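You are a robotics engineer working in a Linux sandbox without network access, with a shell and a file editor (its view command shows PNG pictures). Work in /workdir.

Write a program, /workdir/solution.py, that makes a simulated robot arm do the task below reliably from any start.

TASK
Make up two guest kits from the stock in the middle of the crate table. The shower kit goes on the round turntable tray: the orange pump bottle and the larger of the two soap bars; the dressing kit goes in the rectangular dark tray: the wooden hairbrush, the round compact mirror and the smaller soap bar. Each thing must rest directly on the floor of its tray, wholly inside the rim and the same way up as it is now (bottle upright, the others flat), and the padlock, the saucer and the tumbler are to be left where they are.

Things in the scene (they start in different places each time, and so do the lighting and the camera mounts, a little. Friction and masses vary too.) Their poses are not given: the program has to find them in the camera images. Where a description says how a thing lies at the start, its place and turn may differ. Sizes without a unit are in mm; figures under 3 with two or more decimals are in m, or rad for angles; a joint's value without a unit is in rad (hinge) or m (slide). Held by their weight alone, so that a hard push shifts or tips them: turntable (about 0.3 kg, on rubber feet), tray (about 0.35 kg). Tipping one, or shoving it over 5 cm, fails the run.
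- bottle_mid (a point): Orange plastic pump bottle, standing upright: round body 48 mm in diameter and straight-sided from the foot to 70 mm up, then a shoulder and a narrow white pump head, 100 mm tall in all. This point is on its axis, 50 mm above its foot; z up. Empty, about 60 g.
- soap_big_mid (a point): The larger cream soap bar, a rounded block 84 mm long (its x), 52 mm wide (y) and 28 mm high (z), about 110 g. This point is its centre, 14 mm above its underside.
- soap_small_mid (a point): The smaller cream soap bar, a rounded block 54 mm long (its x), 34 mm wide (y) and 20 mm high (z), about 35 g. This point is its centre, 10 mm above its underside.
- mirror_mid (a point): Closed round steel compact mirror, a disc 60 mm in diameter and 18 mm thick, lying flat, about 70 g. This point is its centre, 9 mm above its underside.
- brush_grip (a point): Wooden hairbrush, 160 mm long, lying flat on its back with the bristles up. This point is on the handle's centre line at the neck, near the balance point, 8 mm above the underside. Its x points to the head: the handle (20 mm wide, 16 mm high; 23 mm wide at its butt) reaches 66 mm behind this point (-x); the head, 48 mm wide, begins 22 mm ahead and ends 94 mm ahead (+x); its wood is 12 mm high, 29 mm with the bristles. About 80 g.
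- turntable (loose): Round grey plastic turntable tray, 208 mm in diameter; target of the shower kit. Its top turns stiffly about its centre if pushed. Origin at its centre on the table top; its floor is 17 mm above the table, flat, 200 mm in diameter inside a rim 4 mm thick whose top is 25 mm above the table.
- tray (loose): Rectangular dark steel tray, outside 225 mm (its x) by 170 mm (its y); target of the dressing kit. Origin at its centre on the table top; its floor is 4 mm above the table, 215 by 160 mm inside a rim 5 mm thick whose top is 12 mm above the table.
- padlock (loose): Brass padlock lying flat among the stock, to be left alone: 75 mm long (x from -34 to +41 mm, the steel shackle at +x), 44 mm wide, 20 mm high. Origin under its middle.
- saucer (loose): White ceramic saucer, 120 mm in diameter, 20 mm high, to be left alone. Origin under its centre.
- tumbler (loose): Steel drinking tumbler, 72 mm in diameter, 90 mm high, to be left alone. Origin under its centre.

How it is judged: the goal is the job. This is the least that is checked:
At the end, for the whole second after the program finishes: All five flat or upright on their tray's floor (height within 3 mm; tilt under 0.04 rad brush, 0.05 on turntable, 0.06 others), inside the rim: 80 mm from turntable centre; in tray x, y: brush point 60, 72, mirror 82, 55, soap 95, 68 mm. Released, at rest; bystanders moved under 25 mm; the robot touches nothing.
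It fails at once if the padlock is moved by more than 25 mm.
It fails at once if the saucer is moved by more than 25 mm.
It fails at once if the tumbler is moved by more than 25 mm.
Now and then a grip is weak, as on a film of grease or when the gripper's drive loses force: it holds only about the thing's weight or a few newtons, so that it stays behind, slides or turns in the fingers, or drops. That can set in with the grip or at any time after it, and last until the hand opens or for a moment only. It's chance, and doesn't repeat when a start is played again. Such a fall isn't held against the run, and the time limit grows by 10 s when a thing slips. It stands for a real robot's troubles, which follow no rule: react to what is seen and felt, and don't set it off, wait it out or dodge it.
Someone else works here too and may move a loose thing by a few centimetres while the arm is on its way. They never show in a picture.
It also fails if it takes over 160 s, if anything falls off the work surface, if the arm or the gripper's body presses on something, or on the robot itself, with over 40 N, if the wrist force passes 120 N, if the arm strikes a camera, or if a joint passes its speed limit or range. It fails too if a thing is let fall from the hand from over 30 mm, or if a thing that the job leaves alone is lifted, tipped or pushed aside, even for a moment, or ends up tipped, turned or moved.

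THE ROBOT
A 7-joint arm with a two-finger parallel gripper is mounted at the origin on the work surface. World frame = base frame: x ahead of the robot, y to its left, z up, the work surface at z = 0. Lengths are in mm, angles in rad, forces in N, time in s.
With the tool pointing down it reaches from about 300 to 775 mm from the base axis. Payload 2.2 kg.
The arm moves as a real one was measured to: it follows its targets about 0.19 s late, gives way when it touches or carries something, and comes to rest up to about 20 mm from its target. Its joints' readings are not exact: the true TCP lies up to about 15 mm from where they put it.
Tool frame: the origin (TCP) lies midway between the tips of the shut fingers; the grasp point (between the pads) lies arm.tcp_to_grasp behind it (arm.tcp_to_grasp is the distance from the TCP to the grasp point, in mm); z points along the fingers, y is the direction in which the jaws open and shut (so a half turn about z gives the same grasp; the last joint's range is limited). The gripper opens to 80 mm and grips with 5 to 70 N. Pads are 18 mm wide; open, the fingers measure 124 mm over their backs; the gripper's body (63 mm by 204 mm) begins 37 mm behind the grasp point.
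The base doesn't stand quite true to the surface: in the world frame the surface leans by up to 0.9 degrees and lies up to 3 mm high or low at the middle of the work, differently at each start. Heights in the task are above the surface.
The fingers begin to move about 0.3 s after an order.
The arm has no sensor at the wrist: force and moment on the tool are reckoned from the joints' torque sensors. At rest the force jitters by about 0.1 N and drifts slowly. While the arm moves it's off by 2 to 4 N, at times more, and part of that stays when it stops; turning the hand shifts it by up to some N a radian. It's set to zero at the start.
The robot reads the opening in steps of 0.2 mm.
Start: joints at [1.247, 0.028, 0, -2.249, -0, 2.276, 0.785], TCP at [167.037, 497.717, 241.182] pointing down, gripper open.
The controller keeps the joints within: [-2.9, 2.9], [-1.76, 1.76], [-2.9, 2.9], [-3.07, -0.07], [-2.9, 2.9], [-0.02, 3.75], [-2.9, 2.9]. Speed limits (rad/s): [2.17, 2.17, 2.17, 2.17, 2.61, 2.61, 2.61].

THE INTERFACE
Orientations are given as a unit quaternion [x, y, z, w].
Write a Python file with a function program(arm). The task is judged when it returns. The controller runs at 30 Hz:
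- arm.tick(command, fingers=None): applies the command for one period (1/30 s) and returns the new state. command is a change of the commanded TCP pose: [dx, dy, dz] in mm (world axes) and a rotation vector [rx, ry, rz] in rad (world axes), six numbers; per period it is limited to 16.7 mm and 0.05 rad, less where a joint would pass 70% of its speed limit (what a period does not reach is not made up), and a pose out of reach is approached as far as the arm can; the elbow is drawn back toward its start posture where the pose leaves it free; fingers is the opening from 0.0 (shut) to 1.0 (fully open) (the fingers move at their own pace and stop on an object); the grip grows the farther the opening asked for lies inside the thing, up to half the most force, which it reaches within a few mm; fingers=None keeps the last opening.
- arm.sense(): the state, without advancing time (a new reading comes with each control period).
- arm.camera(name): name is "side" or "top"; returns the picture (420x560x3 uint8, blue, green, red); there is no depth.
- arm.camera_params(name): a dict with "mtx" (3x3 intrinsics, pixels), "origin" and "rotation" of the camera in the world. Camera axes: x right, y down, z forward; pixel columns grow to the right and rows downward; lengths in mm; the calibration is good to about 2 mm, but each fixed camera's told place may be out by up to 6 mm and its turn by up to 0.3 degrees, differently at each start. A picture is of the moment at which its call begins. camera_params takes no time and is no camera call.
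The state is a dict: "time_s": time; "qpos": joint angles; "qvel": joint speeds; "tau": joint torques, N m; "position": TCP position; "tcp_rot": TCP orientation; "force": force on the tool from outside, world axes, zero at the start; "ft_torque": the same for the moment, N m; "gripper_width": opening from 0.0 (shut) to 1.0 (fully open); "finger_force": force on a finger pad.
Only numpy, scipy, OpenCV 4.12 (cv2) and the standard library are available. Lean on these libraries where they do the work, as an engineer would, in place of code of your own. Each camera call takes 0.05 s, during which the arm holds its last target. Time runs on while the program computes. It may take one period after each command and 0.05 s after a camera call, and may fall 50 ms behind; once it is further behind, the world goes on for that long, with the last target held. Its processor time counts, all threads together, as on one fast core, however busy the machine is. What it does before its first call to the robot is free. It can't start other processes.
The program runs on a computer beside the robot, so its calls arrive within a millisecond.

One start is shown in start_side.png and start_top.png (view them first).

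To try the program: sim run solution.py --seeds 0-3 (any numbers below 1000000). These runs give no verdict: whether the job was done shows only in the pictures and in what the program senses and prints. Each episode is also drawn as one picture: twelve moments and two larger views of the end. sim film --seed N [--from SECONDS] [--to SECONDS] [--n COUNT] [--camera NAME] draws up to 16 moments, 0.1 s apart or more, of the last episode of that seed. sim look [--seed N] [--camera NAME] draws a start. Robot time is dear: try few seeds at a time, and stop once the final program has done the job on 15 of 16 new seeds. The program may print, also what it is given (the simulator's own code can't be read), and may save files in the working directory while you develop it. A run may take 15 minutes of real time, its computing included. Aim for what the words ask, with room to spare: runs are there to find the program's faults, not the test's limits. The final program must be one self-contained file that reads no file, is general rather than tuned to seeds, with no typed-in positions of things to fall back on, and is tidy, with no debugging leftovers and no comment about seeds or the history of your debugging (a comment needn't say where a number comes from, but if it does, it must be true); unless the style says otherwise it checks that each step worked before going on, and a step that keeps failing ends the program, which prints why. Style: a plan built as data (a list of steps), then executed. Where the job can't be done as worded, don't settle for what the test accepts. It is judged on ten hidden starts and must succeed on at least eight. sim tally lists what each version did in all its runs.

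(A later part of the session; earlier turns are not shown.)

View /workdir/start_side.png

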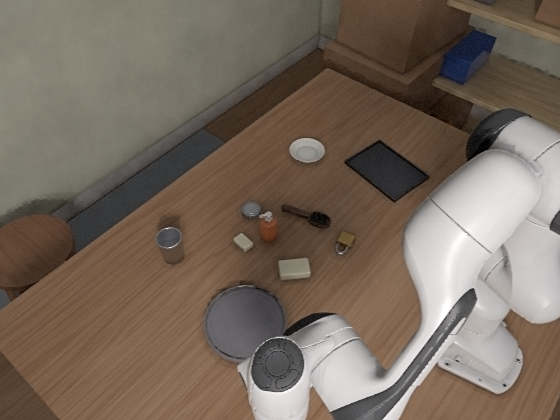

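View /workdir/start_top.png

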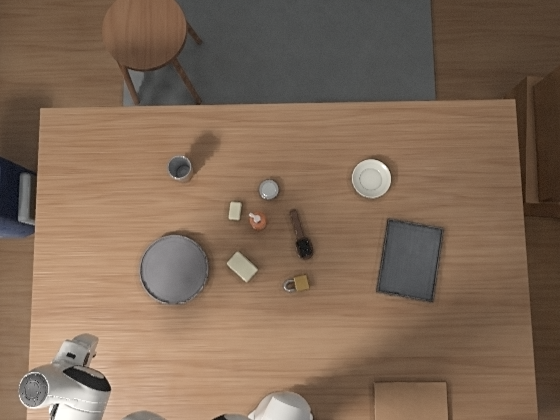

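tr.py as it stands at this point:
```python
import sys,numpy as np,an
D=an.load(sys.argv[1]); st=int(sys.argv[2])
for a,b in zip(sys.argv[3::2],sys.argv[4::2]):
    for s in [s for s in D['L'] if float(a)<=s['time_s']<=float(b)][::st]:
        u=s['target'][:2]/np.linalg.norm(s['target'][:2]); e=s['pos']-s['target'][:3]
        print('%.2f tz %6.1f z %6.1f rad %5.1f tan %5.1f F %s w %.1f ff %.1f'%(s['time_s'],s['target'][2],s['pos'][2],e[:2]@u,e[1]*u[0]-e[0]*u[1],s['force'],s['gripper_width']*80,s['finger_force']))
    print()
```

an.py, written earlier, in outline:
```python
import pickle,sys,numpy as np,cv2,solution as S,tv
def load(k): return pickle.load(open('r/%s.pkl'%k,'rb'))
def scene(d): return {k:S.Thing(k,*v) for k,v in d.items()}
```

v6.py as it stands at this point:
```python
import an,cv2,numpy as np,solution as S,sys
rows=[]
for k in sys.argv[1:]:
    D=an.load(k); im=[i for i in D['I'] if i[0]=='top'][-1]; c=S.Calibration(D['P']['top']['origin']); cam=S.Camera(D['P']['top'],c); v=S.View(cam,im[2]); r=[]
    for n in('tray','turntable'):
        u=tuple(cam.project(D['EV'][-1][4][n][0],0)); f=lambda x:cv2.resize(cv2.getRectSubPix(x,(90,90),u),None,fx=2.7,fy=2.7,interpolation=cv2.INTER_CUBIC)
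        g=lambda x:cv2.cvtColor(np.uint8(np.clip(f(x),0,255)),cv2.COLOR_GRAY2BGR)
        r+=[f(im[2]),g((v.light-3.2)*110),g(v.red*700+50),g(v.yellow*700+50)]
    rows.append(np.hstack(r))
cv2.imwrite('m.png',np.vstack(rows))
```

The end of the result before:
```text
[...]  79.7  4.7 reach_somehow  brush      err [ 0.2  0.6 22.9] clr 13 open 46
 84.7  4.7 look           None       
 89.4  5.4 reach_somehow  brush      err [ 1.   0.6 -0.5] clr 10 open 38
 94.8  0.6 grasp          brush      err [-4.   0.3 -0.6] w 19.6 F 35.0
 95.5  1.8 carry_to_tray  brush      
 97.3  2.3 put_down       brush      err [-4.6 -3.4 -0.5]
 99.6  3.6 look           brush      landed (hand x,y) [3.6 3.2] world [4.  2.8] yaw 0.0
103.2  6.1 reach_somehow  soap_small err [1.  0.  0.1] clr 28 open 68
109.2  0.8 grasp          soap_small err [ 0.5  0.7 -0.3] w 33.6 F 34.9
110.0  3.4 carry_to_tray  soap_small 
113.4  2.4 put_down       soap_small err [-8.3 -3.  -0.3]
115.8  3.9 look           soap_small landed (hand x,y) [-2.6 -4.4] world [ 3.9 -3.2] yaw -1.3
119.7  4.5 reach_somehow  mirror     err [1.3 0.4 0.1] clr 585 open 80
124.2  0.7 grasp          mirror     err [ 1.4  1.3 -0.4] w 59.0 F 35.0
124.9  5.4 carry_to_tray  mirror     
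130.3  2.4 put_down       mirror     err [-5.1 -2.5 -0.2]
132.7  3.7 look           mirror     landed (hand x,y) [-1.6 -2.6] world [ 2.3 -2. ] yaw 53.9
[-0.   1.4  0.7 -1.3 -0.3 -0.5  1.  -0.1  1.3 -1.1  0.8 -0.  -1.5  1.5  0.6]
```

```bash
cd /workdir; python3 tr.py 341467 3 54.8 56.8 61.5 63.5 73.6 74.8; cat > v7.py <<'E'
import an,cv2,numpy as np,solution as S,sys
# shows hover checks for a thing: key name ...
rows=[]
for k,name in zip(sys.argv[1::2],sys.argv[2::2]):
  D=an.load(k); r=[]
  for n,rd,im,st,sc in D['I']:
    if not sc or name not in sc or len(r)>=8: continue
    c=S.Calibration(D['P']['top']['origin']); c.state=st; cam=S.Camera(D['P'][n],c)
    if n=='top': continue
    cam.shift=D['shift']; t=an.scene(sc)[name]; v=S.View(cam,im); u=cam.project(t.xy,30)
    f=lambda x:cv2.resize(cv2.getRectSubPix(x,(60,60),tuple(u)),None,fx=4,fy=4,interpolation=cv2.INTER_CUBIC)
    J=f(im); W=cv2.cvtColor(np.uint8(np.clip(f(np.float32(v.wood))*255,0,255)),cv2.COLOR_GRAY2BGR)
    for q in cam.project(cam.silhouette(t)[0],0): cv2.circle(W,tuple(np.int32((q-u)*4+120)),1,(0,0,255),-1)
    cv2.putText(J,'%.1f %.2f'%(rd['time_s'],v.bare_share(t)),(2,15),0,.6,(255,255,0),2); r.append(np.vstack([J,W]))
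  rows.append(np.hstack(r+[r[0]*0]*(8-len(r))))
cv2.imwrite('m2.png',np.vstack(rows))
E
python3 v7.py 349831 bottle 341467 bottle 364693 mirror
```

View /workdir/m.png

View /workdir/m2.png

```text
54.80 tz    1.4 z    4.8 rad   0.8 tan  -0.3 F [-1.2 -0.4  0.7] w 54.0 ff 0.0
54.90 tz   -0.2 z    3.1 rad   0.7 tan  -0.4 F [-1.4 -1.2 -0.9] w 54.0 ff 0.0
55.00 tz   -1.8 z    1.7 rad   0.7 tan  -0.4 F [-1.7 -1.3 -0.7] w 54.0 ff 0.0
55.10 tz   -3.4 z    0.3 rad   0.6 tan  -0.3 F [-0.9 -0.4 -0.7] w 54.0 ff 0.0
55.20 tz    1.6 z   -0.2 rad   0.7 tan  -0.3 F [-5.5 -0.4  6.5] w 54.0 ff 3.7
55.30 tz    1.6 z    0.0 rad  -0.0 tan  -0.4 F [ 0.  -1.4 -0.1] w 54.0 ff 0.0
55.40 tz    1.6 z   -0.0 rad  -2.6 tan  -0.4 F [-0.8 -1.  -1.6] w 54.0 ff 0.0
55.50 tz    1.6 z    0.1 rad  -4.3 tan  -0.3 F [-1.6 -1.  -2.2] w 54.0 ff 0.0
55.60 tz    1.6 z    0.4 rad  -4.9 tan  -0.3 F [-1.3 -1.2 -1.5] w 50.6 ff 0.0
55.70 tz    1.6 z    0.6 rad  -4.9 tan  -0.4 F [-1.4 -0.9 -1.4] w 41.7 ff 0.0
55.80 tz    1.6 z    0.7 rad  -4.9 tan  -0.4 F [-1.3 -1.2 -1.3] w 31.8 ff 0.0
55.90 tz    1.6 z    0.7 rad  -4.8 tan  -0.5 F [-1.5 -1.  -1.2] w 21.9 ff 0.4
56.00 tz    1.6 z    0.7 rad  -4.8 tan  -0.5 F [-1.1 -0.7 -1.6] w 20.6 ff 32.8
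56.10 tz    2.8 z    0.7 rad  -4.8 tan  -0.5 F [-1.1 -1.  -1.4] w 20.6 ff 32.8
56.20 tz    7.6 z    0.7 rad  -4.9 tan  -0.5 F [-1.3 -0.7 -2.8] w 20.6 ff 32.8
56.30 tz   15.8 z    1.3 rad  -4.5 tan  -0.6 F [-1.3 -1.6 -4.2] w 20.6 ff 32.8
56.40 tz   24.8 z    4.4 rad  -2.4 tan  -0.7 F [-0.5 -1.5 -4.3] w 20.6 ff 32.8
56.50 tz   33.8 z   10.6 rad   1.0 tan  -0.8 F [-1.1 -0.2 -3.9] w 20.6 ff 32.8
56.60 tz   42.8 z   18.8 rad   3.2 tan  -1.1 F [ 0.2  0.6 -3.9] w 20.6 ff 32.8
56.70 tz   50.0 z   28.2 rad   3.8 tan  -1.5 F [ 0.3 -0.4 -3.6] w 20.6 ff 32.8
56.80 tz   50.0 z   38.0 rad   3.6 tan  -1.7 F [-0.6 -0.3 -3.8] w 20.6 ff 32.8

61.50 tz    4.6 z    6.8 rad  -2.2 tan   0.1 F [-1.9 -0.9 -1.4] w 20.6 ff 32.8
61.60 tz    3.0 z    5.4 rad  -2.3 tan   0.0 F [-1.7 -0.9 -0.7] w 20.6 ff 32.8
61.70 tz    1.4 z    4.0 rad  -2.1 tan  -0.1 F [-1.6 -0.5  0.7] w 20.6 ff 32.9
61.80 tz   -0.2 z    3.0 rad  -1.4 tan  -0.1 F [-3.5 -1.   1.1] w 20.6 ff 32.9
61.90 tz   -1.8 z    2.7 rad  -0.5 tan  -0.0 F [-3.2 -0.8  1.2] w 20.6 ff 33.0
62.00 tz   -3.4 z    2.7 rad   0.3 tan   0.0 F [-3.1 -0.9  2.4] w 20.4 ff 32.9
62.10 tz   -5.0 z    2.6 rad   0.7 tan   0.0 F [-4.1 -2.3  3.7] w 20.4 ff 32.9
62.20 tz    0.5 z    2.6 rad   1.0 tan   0.0 F [-3.6 -2.4  4.1] w 20.4 ff 32.9
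62.30 tz    0.5 z    2.6 rad  -0.2 tan  -0.1 F [-2.3 -1.1  0.5] w 20.4 ff 32.8
62.40 tz    0.5 z    2.6 rad  -2.3 tan  -0.1 F [-2.  -1.6 -0.2] w 20.4 ff 33.1
62.50 tz    0.5 z    2.6 rad  -3.8 tan  -0.1 F [-2.6 -0.3  1.1] w 20.2 ff 33.2
62.60 tz    0.5 z    2.0 rad  -5.4 tan   0.1 F [-2.5 -0.9 -0.1] w 26.3 ff 0.0
62.70 tz    0.5 z    1.4 rad  -6.8 tan   0.3 F [-2.7 -1.1 -0.5] w 31.6 ff 0.0
62.80 tz    2.9 z    1.2 rad  -7.3 tan   0.4 F [-3.2 -1.3 -1. ] w 32.3 ff 0.0
62.90 tz    8.9 z    1.2 rad  -7.3 tan   0.4 F [-2.7 -1.2 -0.8] w 32.3 ff 0.0
63.00 tz   18.5 z    2.4 rad  -6.4 tan   0.4 F [-5.4 -1.2 -2. ] w 32.3 ff 0.0
63.10 tz   31.6 z    6.7 rad  -3.1 tan  -0.1 F [-4.8 -1.9 -1.8] w 32.3 ff 0.0
63.20 tz   45.6 z   14.3 rad   1.0 tan  -1.2 F [-3.  -1.7 -2.7] w 32.3 ff 0.0
63.30 tz   59.6 z   25.4 rad   3.8 tan  -2.6 F [-3.6 -0.9 -3.3] w 32.3 ff 0.0
63.40 tz   73.6 z   39.5 rad   5.6 tan  -3.0 F [-1.5 -0.7 -3.7] w 32.3 ff 0.0
63.50 tz   87.6 z   55.0 rad   6.0 tan  -2.1 F [-3.7 -1.  -3.5] w 32.3 ff 0.0

73.61 tz   88.7 z  113.5 rad   4.7 tan   1.0 F [-1.4 -0.4  0.9] w 46.0 ff 0.0
73.71 tz   77.7 z  102.1 rad   4.4 tan   0.9 F [-2.4  0.9  0.7] w 46.0 ff 0.0
73.81 tz   66.7 z   90.5 rad   3.6 tan   0.7 F [-3.3  0.7 -0.2] w 46.0 ff 0.0
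73.91 tz   55.7 z   79.0 rad   2.5 tan   0.5 F [-2.9 -1.4 -1.4] w 46.0 ff 0.0
74.01 tz   45.3 z   67.9 rad   1.1 tan   0.4 F [-3.2 -0.6 -0.9] w 46.0 ff 0.0
74.11 tz   36.8 z   57.2 rad  -0.4 tan   0.2 F [-2.   0.7  0.3] w 46.0 ff 0.0
74.21 tz   29.9 z   47.2 rad  -1.7 tan  -0.0 F [-1.4 -0.9 -0.3] w 46.0 ff 0.0
74.31 tz   24.3 z   38.5 rad  -2.0 tan  -0.2 F [-2.3 -2.5 -0.5] w 46.0 ff 0.0
74.41 tz   19.8 z   31.3 rad  -1.4 tan  -0.3 F [-2.2 -1.7  0.1] w 46.0 ff 0.0
74.51 tz   27.4 z   26.7 rad  -0.2 tan  -0.3 F [-6.7 -3.4 15.5] w 46.0 ff 7.9
74.61 tz   26.8 z   27.0 rad   0.0 tan  -0.0 F [-3.6 -2.3  5.1] w 46.0 ff 3.0
74.71 tz   26.8 z   27.8 rad  -0.6 tan  -0.0 F [-2.3 -0.9  1.2] w 46.0 ff 0.8
```

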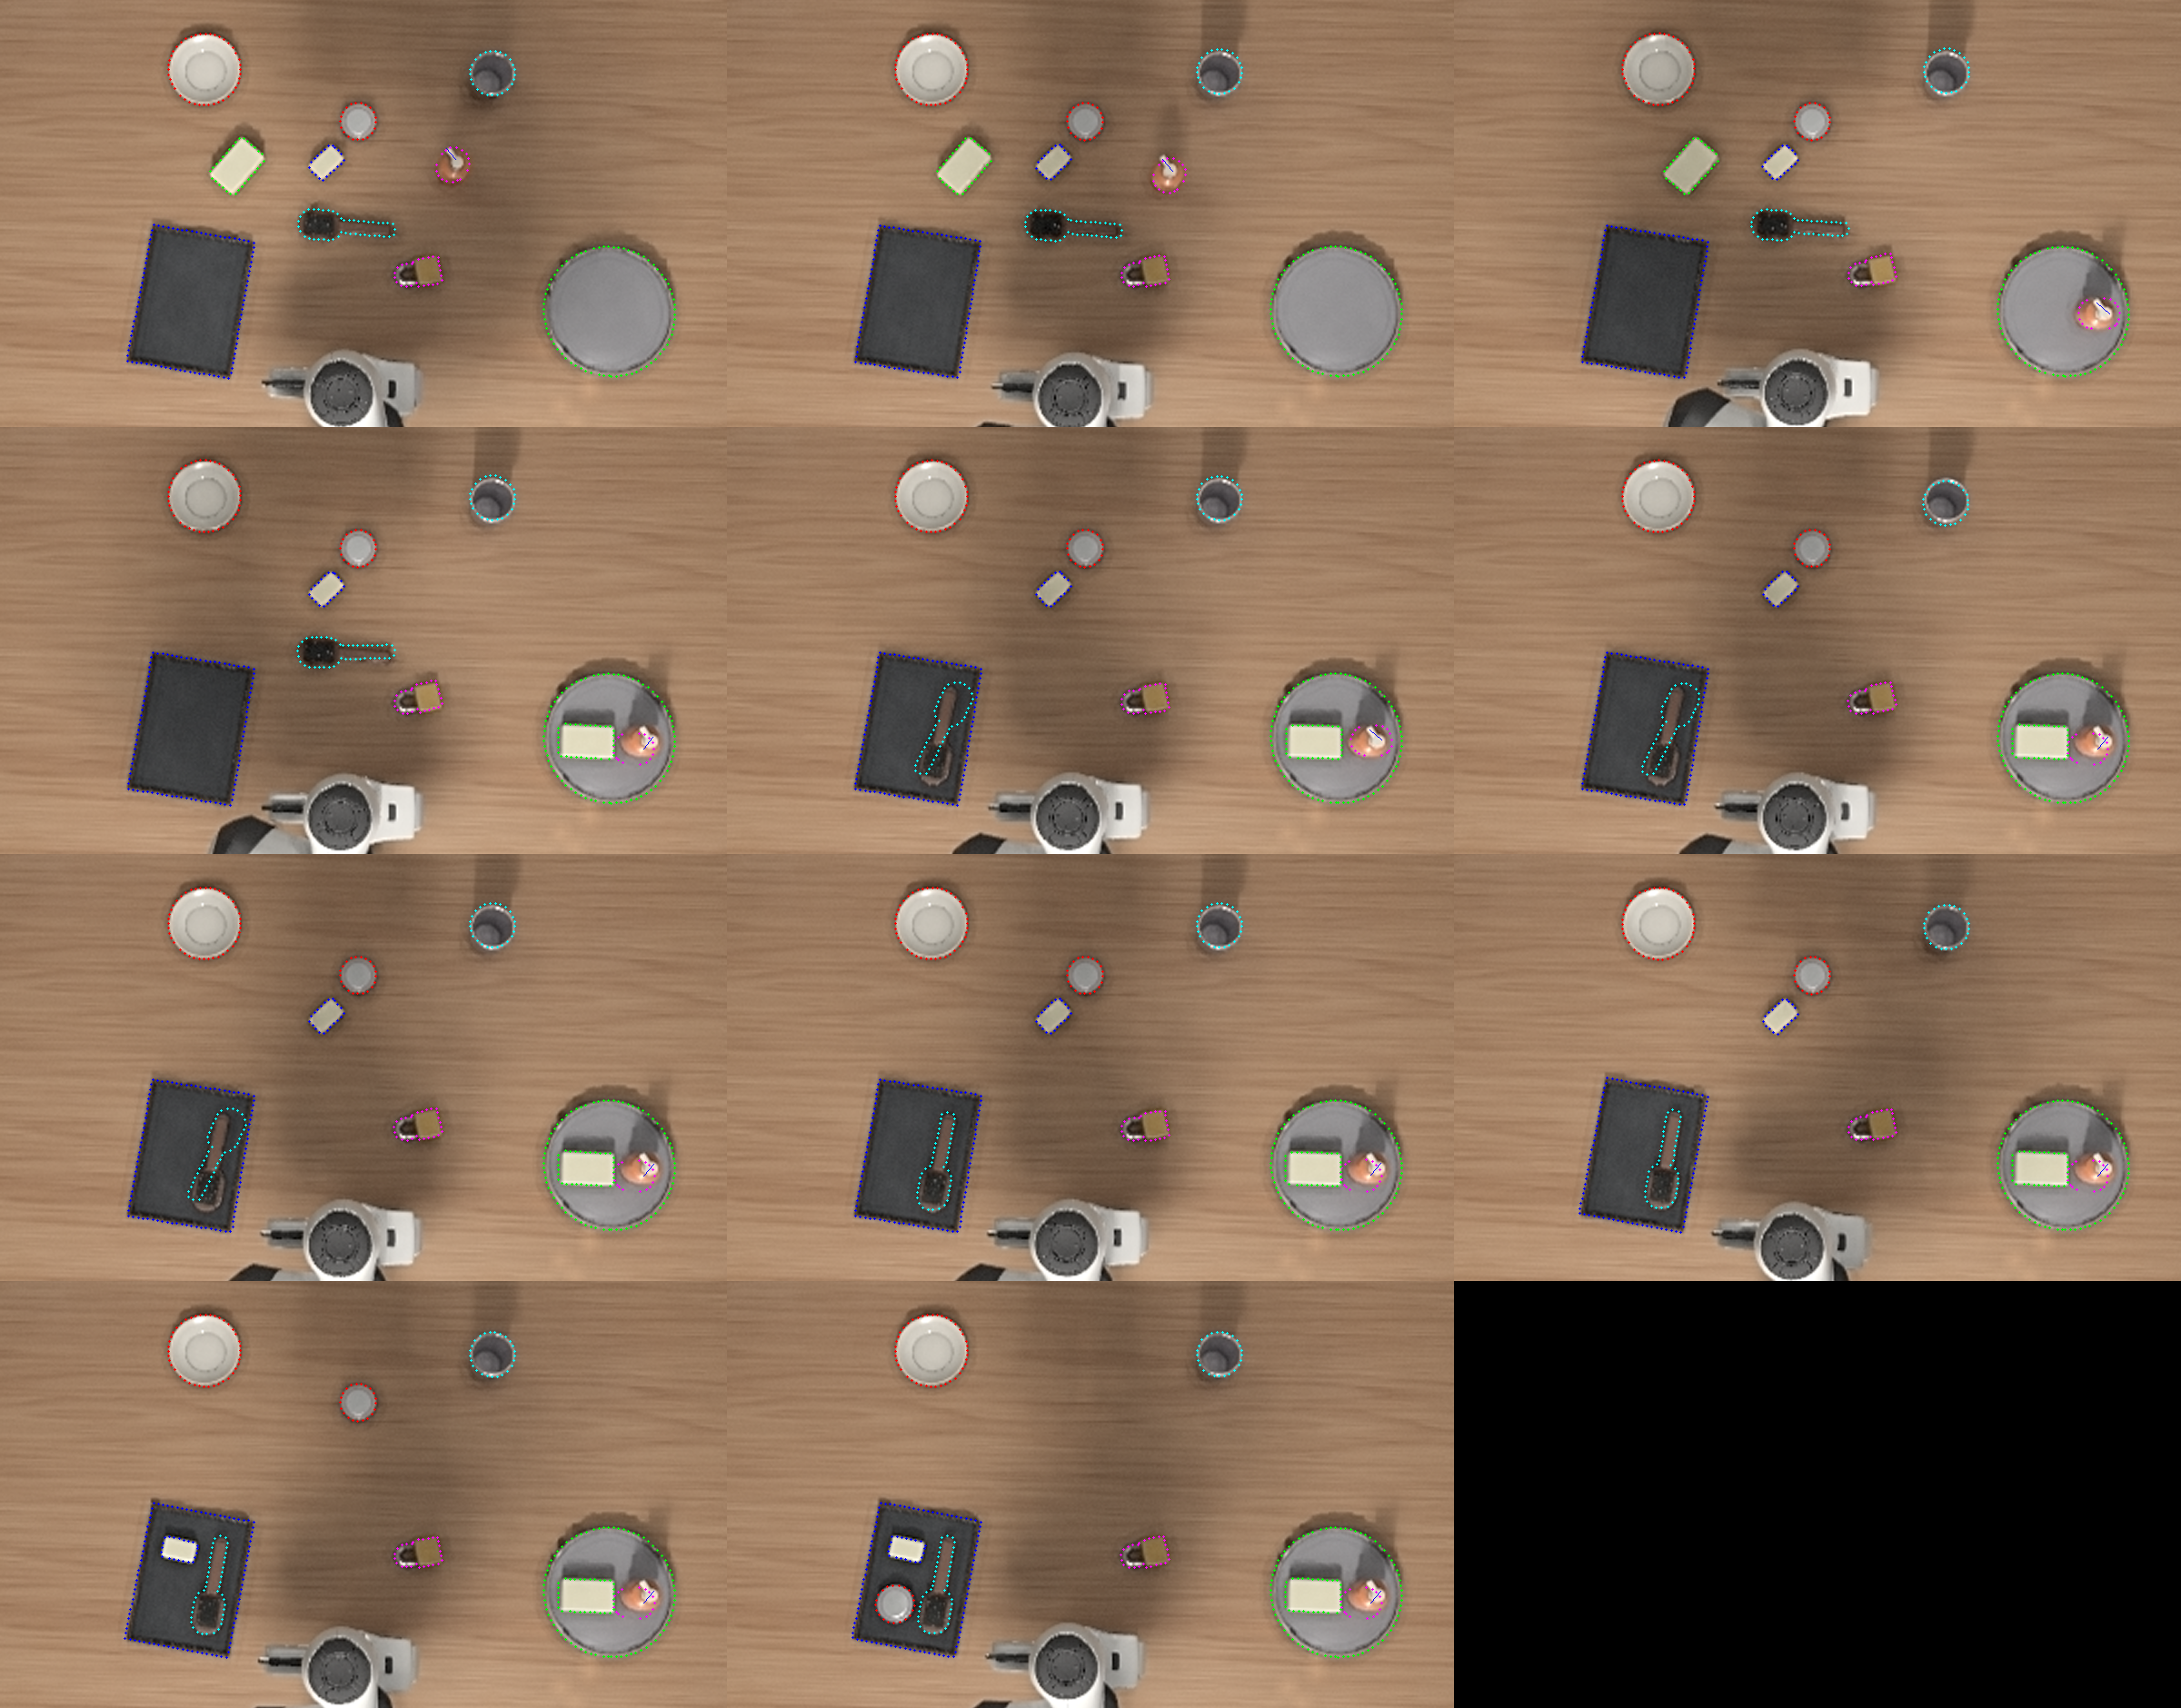

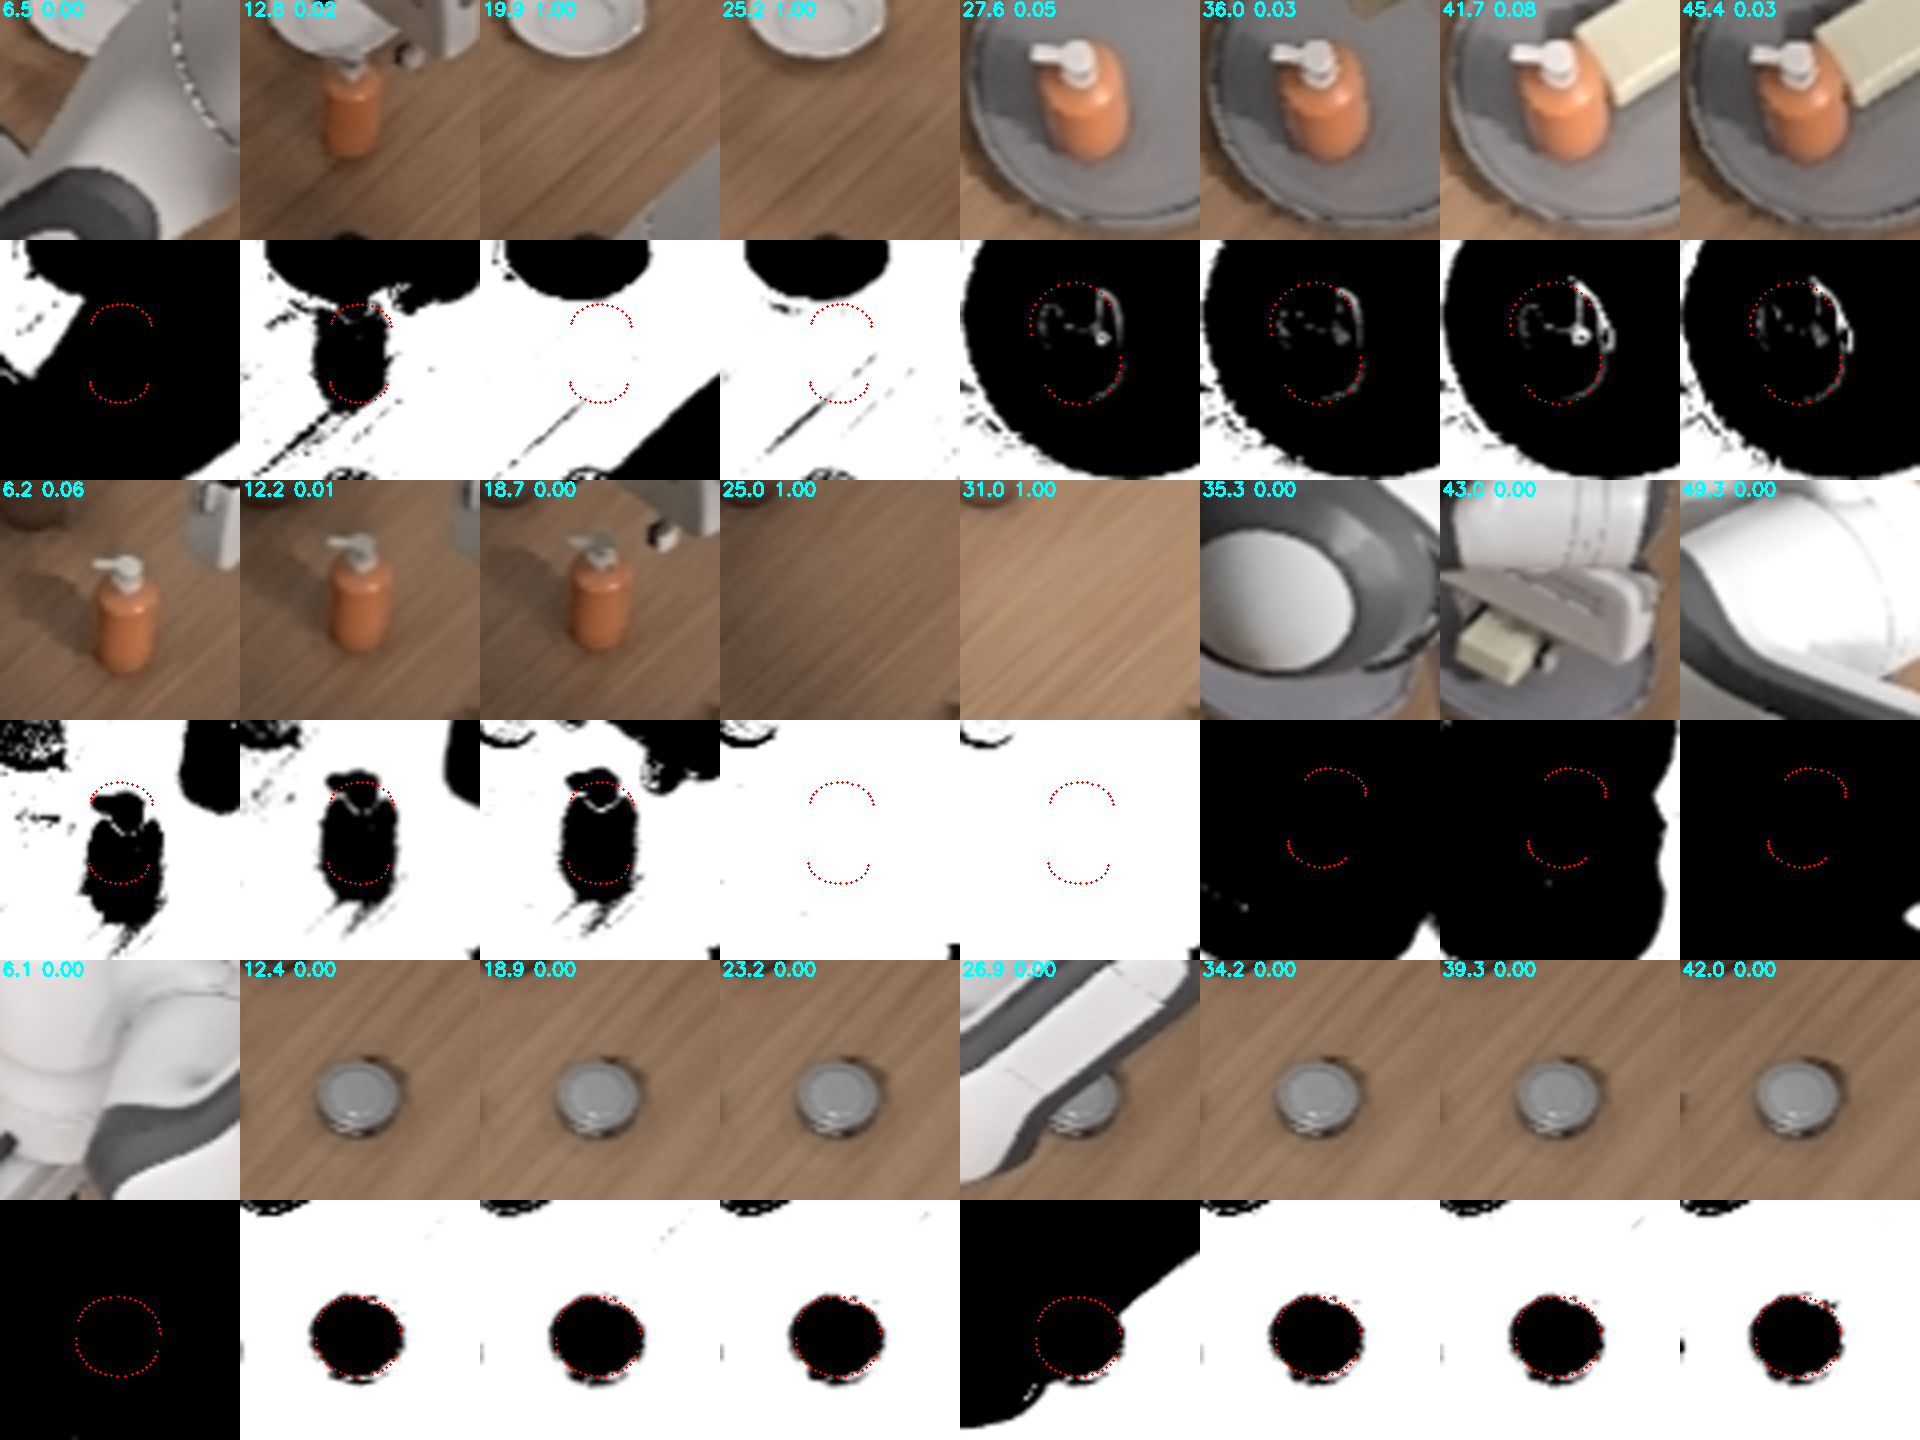

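```bash
cd /workdir; python3 v6.py 341467 349831 364693 360970; python3 - <<'E'
import an,numpy as np
for k in ('341467','349831','364693'):
    D=an.load(k)
    for n,x,t0,t1,*_ in D['EV']:
        if n=='carry_to_tray':
            L=[s for s in D['L'] if t0<s['time_s']<t1]; top=L[-1]['target'][2]; p0=L[0]['pos']
            M=[s for s in L if np.linalg.norm(s['pos'][:2]-p0[:2])>12]; T=np.array([s['target'][:2] for s in L])
            z=np.array([s['pos'][2]-top for s in M]); print(k,x,top,z.min().round(1),z.max().round(1),'lat',max(np.linalg.norm(T-s['pos'][:2],axis=1).min() for s in M).round(1))
E
```

View /workdir/m.png

```text
341467 bottle 109.0 -10.1 0.0 lat 8.1
341467 soap_big 50.0 -13.4 -7.9 lat 9.2
341467 brush 50.0 -9.0 -3.9 lat 9.4
Traceback (most recent call last):
  File "<stdin>", line 8, in <module>
ValueError: zero-size array to reduction operation minimum which has no identity
```

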